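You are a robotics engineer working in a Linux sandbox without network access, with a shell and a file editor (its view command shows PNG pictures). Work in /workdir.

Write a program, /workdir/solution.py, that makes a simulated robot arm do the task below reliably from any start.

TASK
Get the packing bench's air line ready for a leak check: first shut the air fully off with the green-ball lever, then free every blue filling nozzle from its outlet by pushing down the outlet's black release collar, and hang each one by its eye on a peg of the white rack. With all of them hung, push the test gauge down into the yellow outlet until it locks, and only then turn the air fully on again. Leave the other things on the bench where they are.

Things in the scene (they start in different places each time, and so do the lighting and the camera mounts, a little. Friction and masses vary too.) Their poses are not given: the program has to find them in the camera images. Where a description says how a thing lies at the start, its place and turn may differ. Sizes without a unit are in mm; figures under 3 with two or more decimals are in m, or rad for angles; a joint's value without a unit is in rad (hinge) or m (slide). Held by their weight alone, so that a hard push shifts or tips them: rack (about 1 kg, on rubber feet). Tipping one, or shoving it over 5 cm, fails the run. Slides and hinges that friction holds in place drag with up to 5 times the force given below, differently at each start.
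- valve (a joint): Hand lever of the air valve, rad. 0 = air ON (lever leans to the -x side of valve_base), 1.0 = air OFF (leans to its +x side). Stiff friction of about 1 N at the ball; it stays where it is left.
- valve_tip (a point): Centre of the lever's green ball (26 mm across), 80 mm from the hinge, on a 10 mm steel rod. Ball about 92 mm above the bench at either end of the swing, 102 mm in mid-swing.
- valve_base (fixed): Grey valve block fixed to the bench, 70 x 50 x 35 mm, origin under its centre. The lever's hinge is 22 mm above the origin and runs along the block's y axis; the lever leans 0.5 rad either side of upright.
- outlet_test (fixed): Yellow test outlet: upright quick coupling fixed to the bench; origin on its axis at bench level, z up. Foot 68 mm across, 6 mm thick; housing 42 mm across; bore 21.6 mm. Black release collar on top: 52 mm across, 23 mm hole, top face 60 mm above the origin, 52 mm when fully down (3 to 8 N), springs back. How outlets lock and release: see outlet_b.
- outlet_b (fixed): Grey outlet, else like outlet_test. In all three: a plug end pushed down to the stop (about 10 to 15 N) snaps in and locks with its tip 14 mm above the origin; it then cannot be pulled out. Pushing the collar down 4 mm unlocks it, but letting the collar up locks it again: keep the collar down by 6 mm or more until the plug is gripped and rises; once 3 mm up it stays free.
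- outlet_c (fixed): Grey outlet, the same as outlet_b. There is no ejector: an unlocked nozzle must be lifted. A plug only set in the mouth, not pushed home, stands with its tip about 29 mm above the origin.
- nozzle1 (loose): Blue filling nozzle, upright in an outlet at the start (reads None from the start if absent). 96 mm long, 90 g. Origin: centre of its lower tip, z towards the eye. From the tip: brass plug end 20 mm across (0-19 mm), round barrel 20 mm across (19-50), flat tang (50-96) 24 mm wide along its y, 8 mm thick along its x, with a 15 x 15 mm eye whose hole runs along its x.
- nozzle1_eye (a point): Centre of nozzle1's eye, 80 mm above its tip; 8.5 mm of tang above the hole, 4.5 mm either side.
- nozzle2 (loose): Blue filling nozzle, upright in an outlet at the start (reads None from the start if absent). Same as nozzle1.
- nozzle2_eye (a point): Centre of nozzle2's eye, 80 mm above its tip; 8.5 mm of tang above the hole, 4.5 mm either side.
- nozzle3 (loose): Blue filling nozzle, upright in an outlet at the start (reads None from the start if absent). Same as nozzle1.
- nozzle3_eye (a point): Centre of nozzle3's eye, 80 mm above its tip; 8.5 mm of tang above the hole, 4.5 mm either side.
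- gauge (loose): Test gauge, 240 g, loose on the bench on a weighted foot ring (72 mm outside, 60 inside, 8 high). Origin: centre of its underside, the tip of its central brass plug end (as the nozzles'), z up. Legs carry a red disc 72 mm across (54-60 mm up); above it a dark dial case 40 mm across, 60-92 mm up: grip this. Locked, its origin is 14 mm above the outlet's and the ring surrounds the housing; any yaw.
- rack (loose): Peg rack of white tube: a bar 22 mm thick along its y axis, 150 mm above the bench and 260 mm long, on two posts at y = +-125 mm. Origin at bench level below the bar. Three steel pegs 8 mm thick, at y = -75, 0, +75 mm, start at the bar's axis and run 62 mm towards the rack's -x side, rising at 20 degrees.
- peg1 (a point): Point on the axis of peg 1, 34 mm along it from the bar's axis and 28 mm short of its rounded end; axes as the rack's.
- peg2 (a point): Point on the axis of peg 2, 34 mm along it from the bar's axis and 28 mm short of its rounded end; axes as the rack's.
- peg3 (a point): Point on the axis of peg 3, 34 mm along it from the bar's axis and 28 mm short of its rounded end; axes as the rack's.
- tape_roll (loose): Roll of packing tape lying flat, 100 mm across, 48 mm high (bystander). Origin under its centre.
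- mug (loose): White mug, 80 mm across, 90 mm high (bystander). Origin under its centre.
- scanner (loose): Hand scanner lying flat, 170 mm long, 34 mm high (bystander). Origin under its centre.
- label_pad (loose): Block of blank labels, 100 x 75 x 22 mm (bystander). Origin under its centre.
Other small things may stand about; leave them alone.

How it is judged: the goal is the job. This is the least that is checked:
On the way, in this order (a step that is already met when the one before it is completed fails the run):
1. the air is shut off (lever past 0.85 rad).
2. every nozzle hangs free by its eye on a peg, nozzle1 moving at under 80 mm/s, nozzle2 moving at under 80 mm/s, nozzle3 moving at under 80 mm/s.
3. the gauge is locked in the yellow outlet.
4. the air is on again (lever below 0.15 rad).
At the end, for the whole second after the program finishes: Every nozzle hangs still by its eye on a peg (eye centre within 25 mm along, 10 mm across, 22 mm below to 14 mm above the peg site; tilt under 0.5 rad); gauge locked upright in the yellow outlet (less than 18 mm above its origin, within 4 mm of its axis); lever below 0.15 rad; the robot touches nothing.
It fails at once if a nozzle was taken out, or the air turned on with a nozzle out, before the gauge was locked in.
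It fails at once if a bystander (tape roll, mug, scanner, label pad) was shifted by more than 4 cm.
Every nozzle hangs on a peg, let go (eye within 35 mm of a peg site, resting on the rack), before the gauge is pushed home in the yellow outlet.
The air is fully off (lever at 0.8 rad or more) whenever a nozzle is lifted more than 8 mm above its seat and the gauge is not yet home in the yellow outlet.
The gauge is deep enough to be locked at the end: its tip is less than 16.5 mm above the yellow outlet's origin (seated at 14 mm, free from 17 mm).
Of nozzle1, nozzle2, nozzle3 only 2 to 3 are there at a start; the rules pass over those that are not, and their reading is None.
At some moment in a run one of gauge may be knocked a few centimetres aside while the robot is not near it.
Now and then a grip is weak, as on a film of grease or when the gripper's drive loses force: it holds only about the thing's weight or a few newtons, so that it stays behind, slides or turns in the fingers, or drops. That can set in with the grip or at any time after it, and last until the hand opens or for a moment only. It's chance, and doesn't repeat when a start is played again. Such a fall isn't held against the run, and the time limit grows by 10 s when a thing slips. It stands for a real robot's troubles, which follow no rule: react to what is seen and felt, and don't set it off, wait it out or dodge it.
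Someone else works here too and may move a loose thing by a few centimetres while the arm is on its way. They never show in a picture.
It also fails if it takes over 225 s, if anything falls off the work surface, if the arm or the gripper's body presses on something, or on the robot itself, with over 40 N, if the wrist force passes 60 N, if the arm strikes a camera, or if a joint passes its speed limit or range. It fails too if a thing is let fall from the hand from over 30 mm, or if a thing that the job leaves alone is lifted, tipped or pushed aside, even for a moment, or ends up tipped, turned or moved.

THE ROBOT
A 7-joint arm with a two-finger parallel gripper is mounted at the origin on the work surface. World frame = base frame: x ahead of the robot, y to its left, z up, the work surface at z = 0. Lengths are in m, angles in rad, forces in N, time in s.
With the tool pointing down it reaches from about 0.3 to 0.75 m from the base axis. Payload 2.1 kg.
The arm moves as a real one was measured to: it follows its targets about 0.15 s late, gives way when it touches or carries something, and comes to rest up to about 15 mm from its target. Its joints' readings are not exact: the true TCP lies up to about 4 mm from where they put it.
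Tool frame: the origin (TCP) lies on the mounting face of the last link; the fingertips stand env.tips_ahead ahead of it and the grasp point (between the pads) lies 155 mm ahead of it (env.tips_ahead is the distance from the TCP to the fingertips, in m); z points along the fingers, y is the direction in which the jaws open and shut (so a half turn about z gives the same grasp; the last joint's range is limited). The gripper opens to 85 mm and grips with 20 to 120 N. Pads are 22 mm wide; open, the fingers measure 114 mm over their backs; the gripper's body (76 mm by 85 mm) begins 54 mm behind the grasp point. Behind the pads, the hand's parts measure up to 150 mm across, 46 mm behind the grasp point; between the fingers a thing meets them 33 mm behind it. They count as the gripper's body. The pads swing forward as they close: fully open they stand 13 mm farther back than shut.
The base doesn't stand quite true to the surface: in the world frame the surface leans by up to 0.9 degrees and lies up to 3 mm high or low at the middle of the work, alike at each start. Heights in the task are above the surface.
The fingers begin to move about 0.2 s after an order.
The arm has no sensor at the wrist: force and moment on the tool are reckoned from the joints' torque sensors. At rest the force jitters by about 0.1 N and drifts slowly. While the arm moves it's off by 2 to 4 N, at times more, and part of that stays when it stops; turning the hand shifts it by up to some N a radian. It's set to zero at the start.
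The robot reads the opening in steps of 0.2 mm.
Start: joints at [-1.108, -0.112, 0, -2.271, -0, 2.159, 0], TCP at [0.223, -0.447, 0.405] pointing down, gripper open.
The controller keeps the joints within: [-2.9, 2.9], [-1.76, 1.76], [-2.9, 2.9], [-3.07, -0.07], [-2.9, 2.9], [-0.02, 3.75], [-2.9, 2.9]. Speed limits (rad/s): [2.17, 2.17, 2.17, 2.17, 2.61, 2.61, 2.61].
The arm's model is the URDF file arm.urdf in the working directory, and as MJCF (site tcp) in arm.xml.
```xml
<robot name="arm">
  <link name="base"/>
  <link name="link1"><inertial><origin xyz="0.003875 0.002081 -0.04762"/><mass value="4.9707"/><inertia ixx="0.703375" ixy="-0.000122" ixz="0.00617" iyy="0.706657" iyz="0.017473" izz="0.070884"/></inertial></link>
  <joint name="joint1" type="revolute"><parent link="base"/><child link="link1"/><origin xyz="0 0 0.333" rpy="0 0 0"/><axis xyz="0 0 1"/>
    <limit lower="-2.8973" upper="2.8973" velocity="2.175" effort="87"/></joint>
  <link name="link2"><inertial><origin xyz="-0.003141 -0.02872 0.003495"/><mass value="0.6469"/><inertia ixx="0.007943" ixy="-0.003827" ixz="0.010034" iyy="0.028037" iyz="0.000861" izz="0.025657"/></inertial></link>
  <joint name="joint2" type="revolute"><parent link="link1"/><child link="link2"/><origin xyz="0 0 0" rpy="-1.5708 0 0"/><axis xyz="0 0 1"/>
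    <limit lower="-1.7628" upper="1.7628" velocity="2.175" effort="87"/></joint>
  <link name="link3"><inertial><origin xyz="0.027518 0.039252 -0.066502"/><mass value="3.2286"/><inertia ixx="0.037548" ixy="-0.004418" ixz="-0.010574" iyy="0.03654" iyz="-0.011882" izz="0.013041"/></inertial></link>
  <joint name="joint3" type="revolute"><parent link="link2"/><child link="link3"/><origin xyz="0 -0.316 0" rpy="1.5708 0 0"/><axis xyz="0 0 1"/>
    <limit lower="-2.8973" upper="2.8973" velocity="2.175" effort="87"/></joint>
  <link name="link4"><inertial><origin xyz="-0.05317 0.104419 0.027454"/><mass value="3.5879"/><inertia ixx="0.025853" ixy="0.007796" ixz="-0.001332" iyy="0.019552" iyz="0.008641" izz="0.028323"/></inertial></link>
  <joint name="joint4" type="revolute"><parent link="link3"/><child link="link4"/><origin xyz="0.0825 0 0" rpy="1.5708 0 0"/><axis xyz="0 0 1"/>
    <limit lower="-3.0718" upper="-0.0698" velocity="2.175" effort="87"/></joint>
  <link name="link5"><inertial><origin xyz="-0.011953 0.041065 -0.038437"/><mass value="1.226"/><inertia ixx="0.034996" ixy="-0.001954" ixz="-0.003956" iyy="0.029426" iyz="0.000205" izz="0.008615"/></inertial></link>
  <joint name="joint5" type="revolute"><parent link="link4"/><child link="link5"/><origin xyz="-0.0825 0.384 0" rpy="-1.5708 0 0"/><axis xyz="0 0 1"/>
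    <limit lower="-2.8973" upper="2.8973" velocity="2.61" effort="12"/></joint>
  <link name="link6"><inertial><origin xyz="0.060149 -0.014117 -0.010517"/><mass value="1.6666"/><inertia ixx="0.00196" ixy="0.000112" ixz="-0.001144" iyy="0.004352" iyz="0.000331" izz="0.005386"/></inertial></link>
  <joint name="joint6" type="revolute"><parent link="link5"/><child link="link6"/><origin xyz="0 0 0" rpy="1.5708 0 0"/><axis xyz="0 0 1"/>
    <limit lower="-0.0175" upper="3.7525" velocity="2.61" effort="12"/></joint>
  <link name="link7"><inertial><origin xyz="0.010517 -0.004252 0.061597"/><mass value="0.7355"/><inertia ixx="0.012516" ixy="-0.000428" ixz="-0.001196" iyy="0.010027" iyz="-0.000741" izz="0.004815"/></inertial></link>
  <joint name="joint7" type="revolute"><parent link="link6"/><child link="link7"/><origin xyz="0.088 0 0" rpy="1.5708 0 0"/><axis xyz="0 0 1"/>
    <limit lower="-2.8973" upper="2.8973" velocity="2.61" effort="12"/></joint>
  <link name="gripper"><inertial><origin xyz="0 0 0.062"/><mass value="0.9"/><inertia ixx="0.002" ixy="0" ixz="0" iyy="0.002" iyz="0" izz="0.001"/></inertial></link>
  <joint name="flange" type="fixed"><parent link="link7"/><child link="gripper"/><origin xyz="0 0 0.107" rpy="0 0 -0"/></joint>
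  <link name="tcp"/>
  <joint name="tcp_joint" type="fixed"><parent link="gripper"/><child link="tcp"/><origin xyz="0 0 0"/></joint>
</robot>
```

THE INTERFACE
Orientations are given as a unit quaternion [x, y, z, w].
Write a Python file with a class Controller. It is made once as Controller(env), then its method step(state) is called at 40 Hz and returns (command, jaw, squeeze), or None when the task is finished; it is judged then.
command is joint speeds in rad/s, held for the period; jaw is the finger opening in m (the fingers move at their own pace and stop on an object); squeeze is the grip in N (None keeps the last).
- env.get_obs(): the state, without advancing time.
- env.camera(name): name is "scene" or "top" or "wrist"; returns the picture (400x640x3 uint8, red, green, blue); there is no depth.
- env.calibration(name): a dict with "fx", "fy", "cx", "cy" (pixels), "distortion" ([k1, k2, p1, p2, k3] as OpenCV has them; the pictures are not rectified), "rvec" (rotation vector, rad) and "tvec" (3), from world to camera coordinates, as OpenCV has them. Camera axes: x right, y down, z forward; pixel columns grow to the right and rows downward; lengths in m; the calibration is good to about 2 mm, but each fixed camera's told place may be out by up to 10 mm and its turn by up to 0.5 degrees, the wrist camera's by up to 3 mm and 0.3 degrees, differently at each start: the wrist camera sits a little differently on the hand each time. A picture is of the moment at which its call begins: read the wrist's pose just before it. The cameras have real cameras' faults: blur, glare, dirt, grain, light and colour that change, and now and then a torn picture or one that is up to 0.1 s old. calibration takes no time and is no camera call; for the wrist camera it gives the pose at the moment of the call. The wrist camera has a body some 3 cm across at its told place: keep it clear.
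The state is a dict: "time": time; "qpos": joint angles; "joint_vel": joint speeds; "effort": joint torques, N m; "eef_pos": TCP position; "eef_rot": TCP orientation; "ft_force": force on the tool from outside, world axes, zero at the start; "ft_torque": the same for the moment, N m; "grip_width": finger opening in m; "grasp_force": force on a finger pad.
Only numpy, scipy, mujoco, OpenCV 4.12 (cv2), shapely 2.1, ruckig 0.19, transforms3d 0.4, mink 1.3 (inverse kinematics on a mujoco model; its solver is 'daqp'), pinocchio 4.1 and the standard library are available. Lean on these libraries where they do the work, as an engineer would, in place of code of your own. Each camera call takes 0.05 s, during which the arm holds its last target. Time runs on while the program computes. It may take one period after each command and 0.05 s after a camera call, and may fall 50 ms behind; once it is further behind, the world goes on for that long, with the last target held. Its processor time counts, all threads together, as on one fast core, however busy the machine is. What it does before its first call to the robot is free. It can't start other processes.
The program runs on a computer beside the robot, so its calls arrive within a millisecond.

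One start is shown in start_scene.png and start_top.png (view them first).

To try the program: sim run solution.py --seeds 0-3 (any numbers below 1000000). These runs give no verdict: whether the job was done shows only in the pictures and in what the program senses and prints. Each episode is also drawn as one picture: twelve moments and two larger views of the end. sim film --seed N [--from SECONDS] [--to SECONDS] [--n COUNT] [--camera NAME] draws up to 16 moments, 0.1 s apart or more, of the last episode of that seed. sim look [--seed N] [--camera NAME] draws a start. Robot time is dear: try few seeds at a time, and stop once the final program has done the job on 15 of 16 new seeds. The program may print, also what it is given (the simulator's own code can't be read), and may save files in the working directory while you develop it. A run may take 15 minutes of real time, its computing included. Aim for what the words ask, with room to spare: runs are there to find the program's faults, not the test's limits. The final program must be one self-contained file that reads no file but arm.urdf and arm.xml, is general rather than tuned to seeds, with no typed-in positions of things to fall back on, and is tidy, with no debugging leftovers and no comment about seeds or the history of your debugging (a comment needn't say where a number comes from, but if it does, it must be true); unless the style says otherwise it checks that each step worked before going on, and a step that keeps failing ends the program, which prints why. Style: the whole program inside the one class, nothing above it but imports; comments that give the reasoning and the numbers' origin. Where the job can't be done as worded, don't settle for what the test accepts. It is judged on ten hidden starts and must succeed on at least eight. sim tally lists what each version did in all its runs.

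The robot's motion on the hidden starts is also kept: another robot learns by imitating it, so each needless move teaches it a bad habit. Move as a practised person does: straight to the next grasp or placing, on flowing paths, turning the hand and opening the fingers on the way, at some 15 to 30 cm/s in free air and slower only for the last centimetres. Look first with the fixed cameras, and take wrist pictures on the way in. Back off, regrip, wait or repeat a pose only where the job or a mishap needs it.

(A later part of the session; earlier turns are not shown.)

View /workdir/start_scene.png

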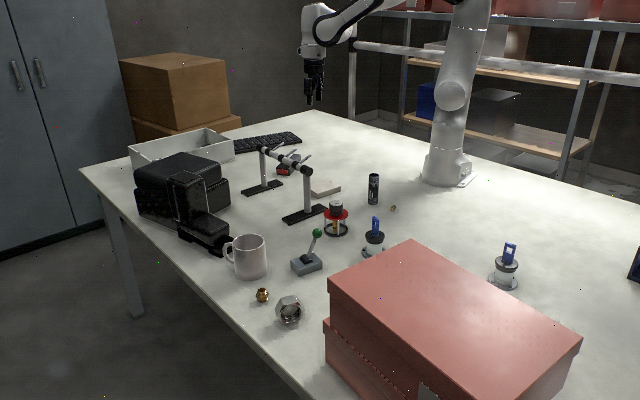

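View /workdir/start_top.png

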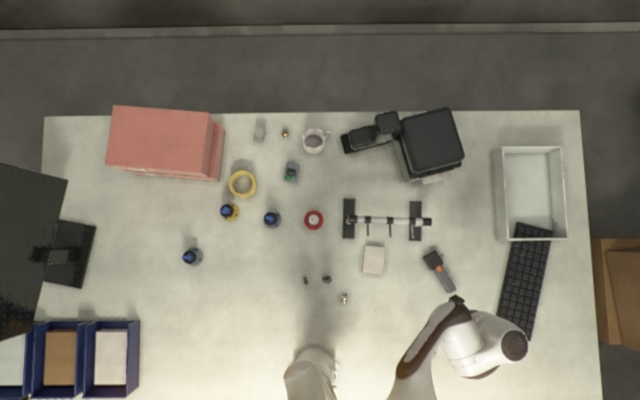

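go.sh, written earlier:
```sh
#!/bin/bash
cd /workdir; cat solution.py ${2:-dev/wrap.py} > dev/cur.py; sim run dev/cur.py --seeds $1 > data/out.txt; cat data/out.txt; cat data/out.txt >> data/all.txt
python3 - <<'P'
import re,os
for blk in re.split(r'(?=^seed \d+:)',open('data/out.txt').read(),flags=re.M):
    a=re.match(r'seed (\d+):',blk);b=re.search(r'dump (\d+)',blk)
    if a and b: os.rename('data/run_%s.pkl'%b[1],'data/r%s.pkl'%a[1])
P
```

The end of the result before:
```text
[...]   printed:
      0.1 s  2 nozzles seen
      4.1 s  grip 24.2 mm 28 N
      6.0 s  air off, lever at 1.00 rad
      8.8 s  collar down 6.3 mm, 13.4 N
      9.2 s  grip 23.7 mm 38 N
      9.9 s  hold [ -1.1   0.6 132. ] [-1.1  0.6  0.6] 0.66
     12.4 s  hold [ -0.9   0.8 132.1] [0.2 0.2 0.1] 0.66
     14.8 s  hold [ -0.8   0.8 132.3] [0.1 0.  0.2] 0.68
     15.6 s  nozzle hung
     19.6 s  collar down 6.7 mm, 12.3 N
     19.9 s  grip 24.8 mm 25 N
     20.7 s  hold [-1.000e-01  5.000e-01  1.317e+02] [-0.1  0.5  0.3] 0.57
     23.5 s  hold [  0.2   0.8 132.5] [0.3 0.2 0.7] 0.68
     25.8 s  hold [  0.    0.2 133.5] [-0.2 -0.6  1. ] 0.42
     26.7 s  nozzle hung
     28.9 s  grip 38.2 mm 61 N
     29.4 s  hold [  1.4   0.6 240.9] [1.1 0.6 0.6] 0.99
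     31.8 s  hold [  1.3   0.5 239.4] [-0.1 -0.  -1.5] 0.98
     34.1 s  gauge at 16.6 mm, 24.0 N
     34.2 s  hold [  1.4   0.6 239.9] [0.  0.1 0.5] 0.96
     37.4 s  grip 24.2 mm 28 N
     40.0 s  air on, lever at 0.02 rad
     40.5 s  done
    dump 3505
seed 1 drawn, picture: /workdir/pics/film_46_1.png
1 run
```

```bash
cd /workdir; python3 dev/rep.py 1; dev/go.sh 2-5
```

View /workdir/pics/b.png

View /workdir/pics/a.png

```text
mount [1.  1.5 0.1]
  2.5 #1 lever  1 v0.28 est [507.7  53.1  92.5] [ 0. -0. -0.] fit-est [ 0.3 -7.2 -2.4] 0.84 n37 sq [ 0.2 -0.1 -0.2 -0.4  0.5 -0.2] sz0.1 sh [-0.4 -0.2 -0. ]
  2.8 #2 lever  1 v0.29 est [507.4  49.7  92.3] [ 0. -0. -0.] fit-est [-0.8 -3.8 -0.1] 0.93 n36 sq [ 0.4 -0.1 -0.1 -0.7  0.4 -0.3] sz0.1 sh [-0.5 -0.3 -0. ]
  3.0 #3 lever  1 v0.24 est [507.   47.9  92.3] [ 0. -0. -0.] fit-est [-0.2 -1.5 -0.5] 0.94 n40 sq [ 0.1 -0.2 -0.3 -0.5  0.6 -0.2] sz0.1 sh [-0.5 -0.3 -0. ]
  3.5 #4 lever  1 v0.10 est [506.   47.8  93.5] [ 0. -0.  0.] fit-est [-1.2 -0.1  3.3] 0.89 n56 sq [ 0.5 -0.6 -0.2 -1.2  2.5 -0.3] sz0.0 sh [ 0.4  0.3 -0. ]
  6.0 #5 lever  1 v0.13 est [573.1  64.2  90.7] [0. 0. 0.] fit-est [-0.8 -0.   5.7] 0.83 n68 sq [ 0.6 -0.5 -0.1 -1.4  2.  -0.5] sz0.0 sh [1.  0.7 0.1]
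  6.7 #6 outlet 1 v0.15 est [530.5 226.1  68.2] [23.5 -0.  -0.6] fit-est [ 0.4  0.  -1.3] 0.88 n172 sq [ 2.2 -1.  -0.7 -0.6  2.5 -0.5] sz0.2 sh [ 0.7 -9.6 -3.4]
  6.8 #7 outlet 1 v0.26 est [530.7 226.3  67.3] [23.7  0.  -0.7] fit-est [ 0.7  0.5 -2.4] 0.85 n165 sq [ 1.8 -1.1 -0.7 -0.6  2.5 -0.7] sz0.3 sh [  0.2 -10.4  -3.1]
  7.0 #8 outlet 1 v0.23 est [530.8 226.3  67.3] [23.5 -0.1 -0.7] fit-est [ 0.6 -1.2 -0.7] 0.86 n171 sq [ 1.8 -1.3 -0.6 -0.6  2.5 -0.7] sz0.3 sh [  0.3 -10.7  -4.4]
  7.6 #9 outlet 1 v0.05 est [530.6 225.1  68. ] [23.3 -0.2 -0.7] fit-est [-0.4 -0.2  1.8] 0.93 n179 sq [ 2.6 -1.5 -1.3 -0.1  3.7 -1.1] sz0.3 sh [ 0.5 -9.7 -5.7]
 11.3 #11 rack   1 v0.29 est [ 651.9 -144.5  163.2] [-6.8 -0.4 -0.5] fit-est [-2.5 -9.5  2.1] 0.95 n60 sq [ 2.8 -1.4 -1.6 -0.3  3.5 -1. ] sz-0.2 sh [ 0.8 -9.6 -6.2]
 11.5 #12 rack   1 v0.26 est [ 651.2 -145.1  164. ] [-7.  -0.4 -0.5] fit-est [-1.   2.   1.6] 0.81 n87 sq [ 2.7 -1.3 -1.5 -0.6  3.4 -0.8] sz-0.4 sh [ 1.2 -9.9 -6.3]
 12.3 #13 rack   1 v0.06 est [ 652.1 -144.3  163.4] [-6.8 -0.4 -0.6] fit-est [ 0.5  0.1 -0.3] 0.85 n72 sq [ 2.9 -1.1 -2.4  0.7  2.7 -0.9] sz-0.2 sh [  0.9 -10.   -6.4]
 17.3 #17 yellow 1 v0.28 est [404.5 308.   66. ] [15.1 -0.2 -0.7] fit-est [-0.9  2.6 -2.1] 0.88 n210 sq [ 2.9 -1.1 -2.4  0.9  2.8 -1.2] sz0.4 sh [  0.6 -10.8  -6.1]
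 17.4 #18 yellow 1 v0.27 est [404.4 308.2  66. ] [15.7 -0.2 -0.7] fit-est [-0.3  1.4 -1.6] 0.90 n190 sq [ 2.9 -1.  -2.4  1.   2.9 -1.2] sz0.4 sh [  0.6 -11.   -5.7]
 17.6 #19 yellow 1 v0.28 est [404.3 308.4  66.1] [16.2 -0.1 -0.7] fit-est [ 0.1  0.4 -1.1] 0.89 n192 sq [ 3.  -1.  -2.4  1.   2.9 -1.2] sz0.4 sh [  0.6 -10.9  -5.3]
 17.9 #20 yellow 1 v0.20 est [403.4 309.6  66.5] [16.3 -0.1 -0.6] fit-est [ 0.8 -1.7  1.1] 0.93 n198 sq [ 3.1 -1.2 -2.6  1.4  2.9 -1.2] sz0.4 sh [  0.6 -10.   -5.1]
 18.3 #21 yellow 1 v0.10 est [403.6 308.8  66.8] [16.1 -0.2 -0.6] fit-est [-0.1 -0.1  1.9] 0.95 n233 sq [ 3.8 -1.4 -2.9  2.5  3.6 -1.5] sz0.4 sh [ 0.7 -9.6 -5.4]
 22.9 #23 rack   1 v0.09 est [ 651.5 -144.3  163.2] [-6.9 -0.4 -0.5] fit-est [-0.4 -0.1  0.7] 0.91 n94 sq [ 3.8 -1.3 -2.9  2.3  3.7 -1.5] sz-0.2 sh [ 0.7 -9.5 -5.6]
 23.1 #24 rack   1 v0.05 est [ 651.4 -144.5  163.4] [-6.9 -0.4 -0.5] fit-est [-0.4  0.4  1. ] 0.94 n95 sq [ 3.7 -1.3 -2.8  2.3  3.7 -1.5] sz-0.2 sh [ 0.8 -9.6 -5.8]
 23.4 #25 rack   1 v0.02 est [ 651.4 -144.4  163.7] [-7.  -0.4 -0.5] fit-est [-0.3  0.7  1.2] 0.91 n73 sq [ 3.6 -1.4 -2.9  2.3  3.4 -1.6] sz-0.2 sh [ 0.9 -9.8 -5.8]
 26.8 #29 gauge  1 v0.18 est [530.  -75.9  61.6] [ 0.  -0.3 -0.6] fit-est [ 0.  -0.   0.6] 0.98 n101 sq [ 3.6 -1.4 -2.8  2.1  3.5 -1.6] sz0.0 sh [ 0.9 -9.8 -5.8]
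 27.1 #30 gauge  1 v0.12 est [530.  -75.9  61.6] [ 0.  -0.3 -0.5] fit-est [-0.4 -0.5  0.1] 0.98 n113 sq [ 3.8 -1.5 -3.1  0.6  4.  -1.6] sz-0.0 sh [ 0.9 -9.6 -5.7]
 27.3 #31 gauge  1 v0.25 est [530.  -75.8  61.6] [ 0.  -0.3 -0.5] fit-est [-0.9 -0.6 -0.6] 0.98 n107 sq [ 4.  -1.5 -3.4 -0.7  4.1 -1.7] sz0.0 sh [ 0.9 -9.5 -5.7]
 27.5 #32 gauge  1 v0.13 est [530.  -75.8  61.6] [ 0.  -0.3 -0.5] fit-est [-0.1  0.1 -0.5] 0.98 n108 sq [ 4.  -1.6 -3.2 -0.3  4.4 -1.7] sz0.1 sh [ 0.9 -9.5 -5.7]
 27.9 #33 gauge  1 v0.12 est [530.2 -75.1  62.2] [ 0.  -0.3 -0.5] fit-est [ 0.5 -0.  -1.1] 0.99 n109 sq [ 4.5 -1.6 -3.2 -4.5  5.6 -1.3] sz0.3 sh [ 1.1 -9.2 -5.5]
 30.9 #35 yellow 1 v0.28 est [403.7 309.4  66.8] [16.2 -0.2 -0.5] fit-est [ 0.1  2.3 -3.3] 0.94 n153 sq [ 4.8 -1.6 -3.4 -4.1  5.8 -1.5] sz0.6 sh [ 1.1 -9.  -5.3]
 31.2 #36 yellow 1 v0.27 est [403.8 309.5  66.6] [16.2 -0.1 -0.5] fit-est [ 0.4  1.7 -3.2] 0.85 n157 sq [ 4.8 -1.6 -3.3 -3.9  6.  -1.6] sz0.6 sh [ 1.1 -9.1 -5.2]
 31.4 #37 yellow 1 v0.26 est [403.8 309.5  66.7] [16.2 -0.1 -0.5] fit-est [ 0.3 -0.1 -1. ] 0.93 n124 sq [ 4.9 -1.4 -3.4 -4.   6.  -1.5] sz0.6 sh [ 1.1 -8.7 -5.2]
 31.6 #38 yellow 1 v0.12 est [403.7 309.6  66.9] [16.2 -0.1 -0.5] fit-est [ 0.  -0.6  1.8] 0.98 n83 sq [ 5.1 -1.3 -3.4 -3.8  6.  -1.4] sz0.6 sh [ 1.  -8.4 -5.2]
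 35.9 #41 lever  0 v0.28 est [573.2  64.2  90.2] [ 0.  -0.3 -0.5] fit-est None None sq [ 5.1 -1.3 -3.4 -3.8  6.  -1.4] sz-0.0 sh [ 1.  -8.4 -5.2]
 36.1 #42 lever  1 v0.25 est [572.1  63.6  90.1] [ 0.  -0.3 -0.5] fit-est [ 1.3 -1.2 -1.4] 0.84 n23 sq [ 5.1 -1.2 -3.5 -3.9  5.7 -1.4] sz0.0 sh [ 1.  -8.4 -5.2]
 36.4 #43 lever  1 v0.12 est [572.4  63.3  91. ] [ 0.  -0.3 -0.5] fit-est [-1.1  0.3  2.5] 0.92 n52 sq [ 5.2 -1.2 -3.6 -4.2  5.3 -1.6] sz-0.0 sh [ 1.2 -8.3 -5.2]
 36.7 #44 lever  1 v0.06 est [572.1  63.8  91.3] [ 0.  -0.3 -0.5] fit-est [-0.3  0.1  1.5] 0.88 n57 sq [ 5.2 -1.2 -3.7 -4.2  5.  -1.7] sz-0.0 sh [ 1.3 -8.3 -5.3]
 40.0 #45 lever  1 v0.12 est [499.   46.5  91.7] [ 0.  -0.3 -0.5] fit-est [-0.1 -0.   0.5] 0.79 n68 sq [ 5.2 -1.2 -3.7 -4.2  5.  -1.7] sz-0.0 sh [ 1.3 -8.3 -5.3]
seed 2: ran (18.47 s, 0.34 s of it while the program computed)
  peaks (forces smoothed over 0.04 s; joint_speed as a share of its limit): {'wrist_N': 19.5, 'joint_speed': 0.54}; upsets: ['rack was moved 19 mm at 13.8 s']
  printed:
      0.1 s  2 nozzles seen
      4.5 s  grip 24.2 mm 28 N
      6.6 s  air off, lever at 0.98 rad
      9.4 s  collar down 6.8 mm, 10.2 N
      9.7 s  grip 23.5 mm 40 N
     10.5 s  hold [ -3.1   0.  130.6] [-3.1  0.  -0.8] 0.38
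     13.4 s  hold [-3.300e+00  1.000e-01  1.305e+02] [-0.2  0.  -0.1] 0.46
     15.7 s  hold [-3.30e+00  1.00e-01  1.31e+02] [-0.  -0.   0.4] 0.47
    Stopped at 16.9 s: nozzle not on the peg
    dump 6581
seed 3: ran (42.27 s, 0.89 s of it while the program computed)
  peaks (forces smoothed over 0.04 s; joint_speed as a share of its limit): {'wrist_N': 26.66, 'joint_speed': 0.55}; upsets: ['rack was moved 25 mm at 1.7 s', 'gauge knocked at 35.7 s']
  printed:
      0.1 s  2 nozzles seen
      4.3 s  grip 24.2 mm 28 N
      6.2 s  air off, lever at 0.99 rad
      9.3 s  collar down 6.2 mm, 13.4 N
      9.6 s  grip 23.4 mm 40 N
     10.4 s  hold [ -3.5   0.3 129.9] [-3.5  0.3 -1.5] 0.44
     12.9 s  hold [ -3.6   0.2 130.2] [-0.2 -0.1  0.4] 0.48
     15.2 s  hold [ -3.9   0.3 130.2] [-0.2  0.1 -0.1] 0.39
     16.1 s  nozzle hung
     19.9 s  collar down 5.2 mm, 17.4 N
     20.2 s  grip 23.4 mm 39 N
     21.1 s  hold [ -3.5   0.2 130.7] [-3.5  0.2 -0.7] 0.44
     23.7 s  hold [ -3.3   0.2 130.8] [ 0.2 -0.1  0.1] 0.48
     26.1 s  hold [ -3.6   0.2 130.8] [-0.3 -0.  -0. ] 0.38
     26.9 s  nozzle hung
     29.4 s  grip 38.4 mm 60 N
     29.9 s  hold [  0.9   0.6 239.4] [ 0.7  0.6 -0.6] 0.95
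     32.0 s  hold [  0.6   0.6 237.9] [-0.3 -0.1 -1.5] 0.92
     34.2 s  gauge at 16.5 mm, 24.7 N
     34.3 s  hold [  0.4   0.6 238.5] [-0.2  0.   0.7] 0.73
     37.8 s  grip 24.2 mm 28 N
     39.8 s  air on, lever at 0.00 rad
     40.2 s  done
    dump 6587
seed 4: ran (40.73 s, 0.61 s of it while the program computed)
  peaks (forces smoothed over 0.04 s; joint_speed as a share of its limit): {'wrist_N': 21.8, 'joint_speed': 0.55}
  printed:
      0.1 s  3 nozzles seen
      4.2 s  grip 24.2 mm 28 N
      6.2 s  air off, lever at 1.00 rad
      9.7 s  collar down 6.7 mm, 15.6 N
     10.0 s  grip 23.4 mm 40 N
     10.8 s  hold [ -3.2   0.2 131. ] [-3.2  0.2 -0.4] 0.50
     13.6 s  hold [ -3.6  -0.  129.9] [-0.4 -0.2 -1.1] 0.65
     15.9 s  hold [-3.700e+00 -1.000e-01  1.296e+02] [-0.1 -0.1 -0.3] 0.56
     16.8 s  nozzle hung
     20.8 s  collar down 5.5 mm, 14.0 N
     21.1 s  grip 23.7 mm 38 N
     21.9 s  hold [ -1.    0.4 131.7] [-1.   0.4  0.3] 0.58
     24.6 s  hold [ -0.2   0.8 132.3] [0.8 0.4 0.5] 0.59
     26.9 s  hold [ -0.    0.8 132.4] [0.2 0.  0.1] 0.62
     27.8 s  nozzle hung
     31.9 s  collar down 4.3 mm, 15.5 N
     32.2 s  grip 23.4 mm 39 N
     33.0 s  hold [ -3.2   0.4 131.1] [-3.2  0.4 -0.3] 0.54
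     35.7 s  hold [ -2.9   0.3 131.3] [ 0.4 -0.1  0.2] 0.52
     38.1 s  hold [ -3.    0.3 130.9] [-0.2  0.  -0.3] 0.48
     39.0 s  nozzle hung
    Stopped at 39.0 s: the hand has no room at the gauge
    dump 6584
seed 5: ran (56.69 s, 0.67 s of it while the program computed)
  peaks (forces smoothed over 0.04 s; joint_speed as a share of its limit): {'wrist_N': 25.28, 'joint_speed': 0.56}; upsets: ['gauge knocked at 18.3 s']
  printed:
      0.1 s  3 nozzles seen
      4.2 s  grip 24.2 mm 28 N
      6.2 s  air off, lever at 1.00 rad
      9.8 s  collar down 6.7 mm, 15.0 N
     10.1 s  grip 23.7 mm 38 N
     10.9 s  hold [ -0.5   0.3 130.6] [-0.5  0.3 -0.8] 0.54
     13.8 s  hold [ -0.2   0.4 130.8] [0.2 0.1 0.2] 0.54
     16.1 s  hold [1.000e-01 5.000e-01 1.312e+02] [0.3 0.1 0.5] 0.55
     17.0 s  nozzle hung
     21.6 s  collar down 6.3 mm, 13.6 N
     21.9 s  grip 23.4 mm 40 N
     22.8 s  hold [ -1.4   0.4 132.5] [-1.4  0.4  1.1] 0.64
     26.0 s  hold [-1.700e+00  1.000e-01  1.317e+02] [-0.3 -0.3 -0.8] 0.48
     28.3 s  hold [ -1.7   0.  131.5] [ 0.  -0.1 -0.2] 0.49
     29.2 s  nozzle hung
     33.9 s  collar down 5.4 mm, 12.4 N
     34.2 s  grip 23.5 mm 39 N
     35.0 s  hold [ -1.8   0.4 131.2] [-1.8  0.4 -0.2] 0.45
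     38.2 s  hold [ -2.2   0.4 131.2] [-0.4 -0.   0.1] 0.47
     40.6 s  hold [ -1.8   0.5 131.5] [0.3 0.1 0.3] 0.55
     41.5 s  nozzle hung
     44.0 s  grip 38.4 mm 61 N
     44.4 s  hold [2.000e-01 6.000e-01 2.383e+02] [ 0.1  0.6 -1.9] 0.96
     46.6 s  hold [  0.3   0.4 240. ] [ 0.1 -0.2  1.8] 0.94
     48.9 s  gauge at 15.8 mm, 25.0 N
     49.0 s  hold [1.000e-01 5.000e-01 2.399e+02] [-0.2  0.1 -0.2] 0.87
     52.4 s  grip 24.2 mm 28 N
     54.4 s  air on, lever at 0.01 rad
     54.9 s  done
    dump 6585
seed 2 drawn, picture: /workdir/pics/film_50_2.png
seed 3 drawn, picture: /workdir/pics/film_50_3.png
seed 4 drawn, picture: /workdir/pics/film_50_4.png
seed 5 drawn, picture: /workdir/pics/film_50_5.png
4 run
```

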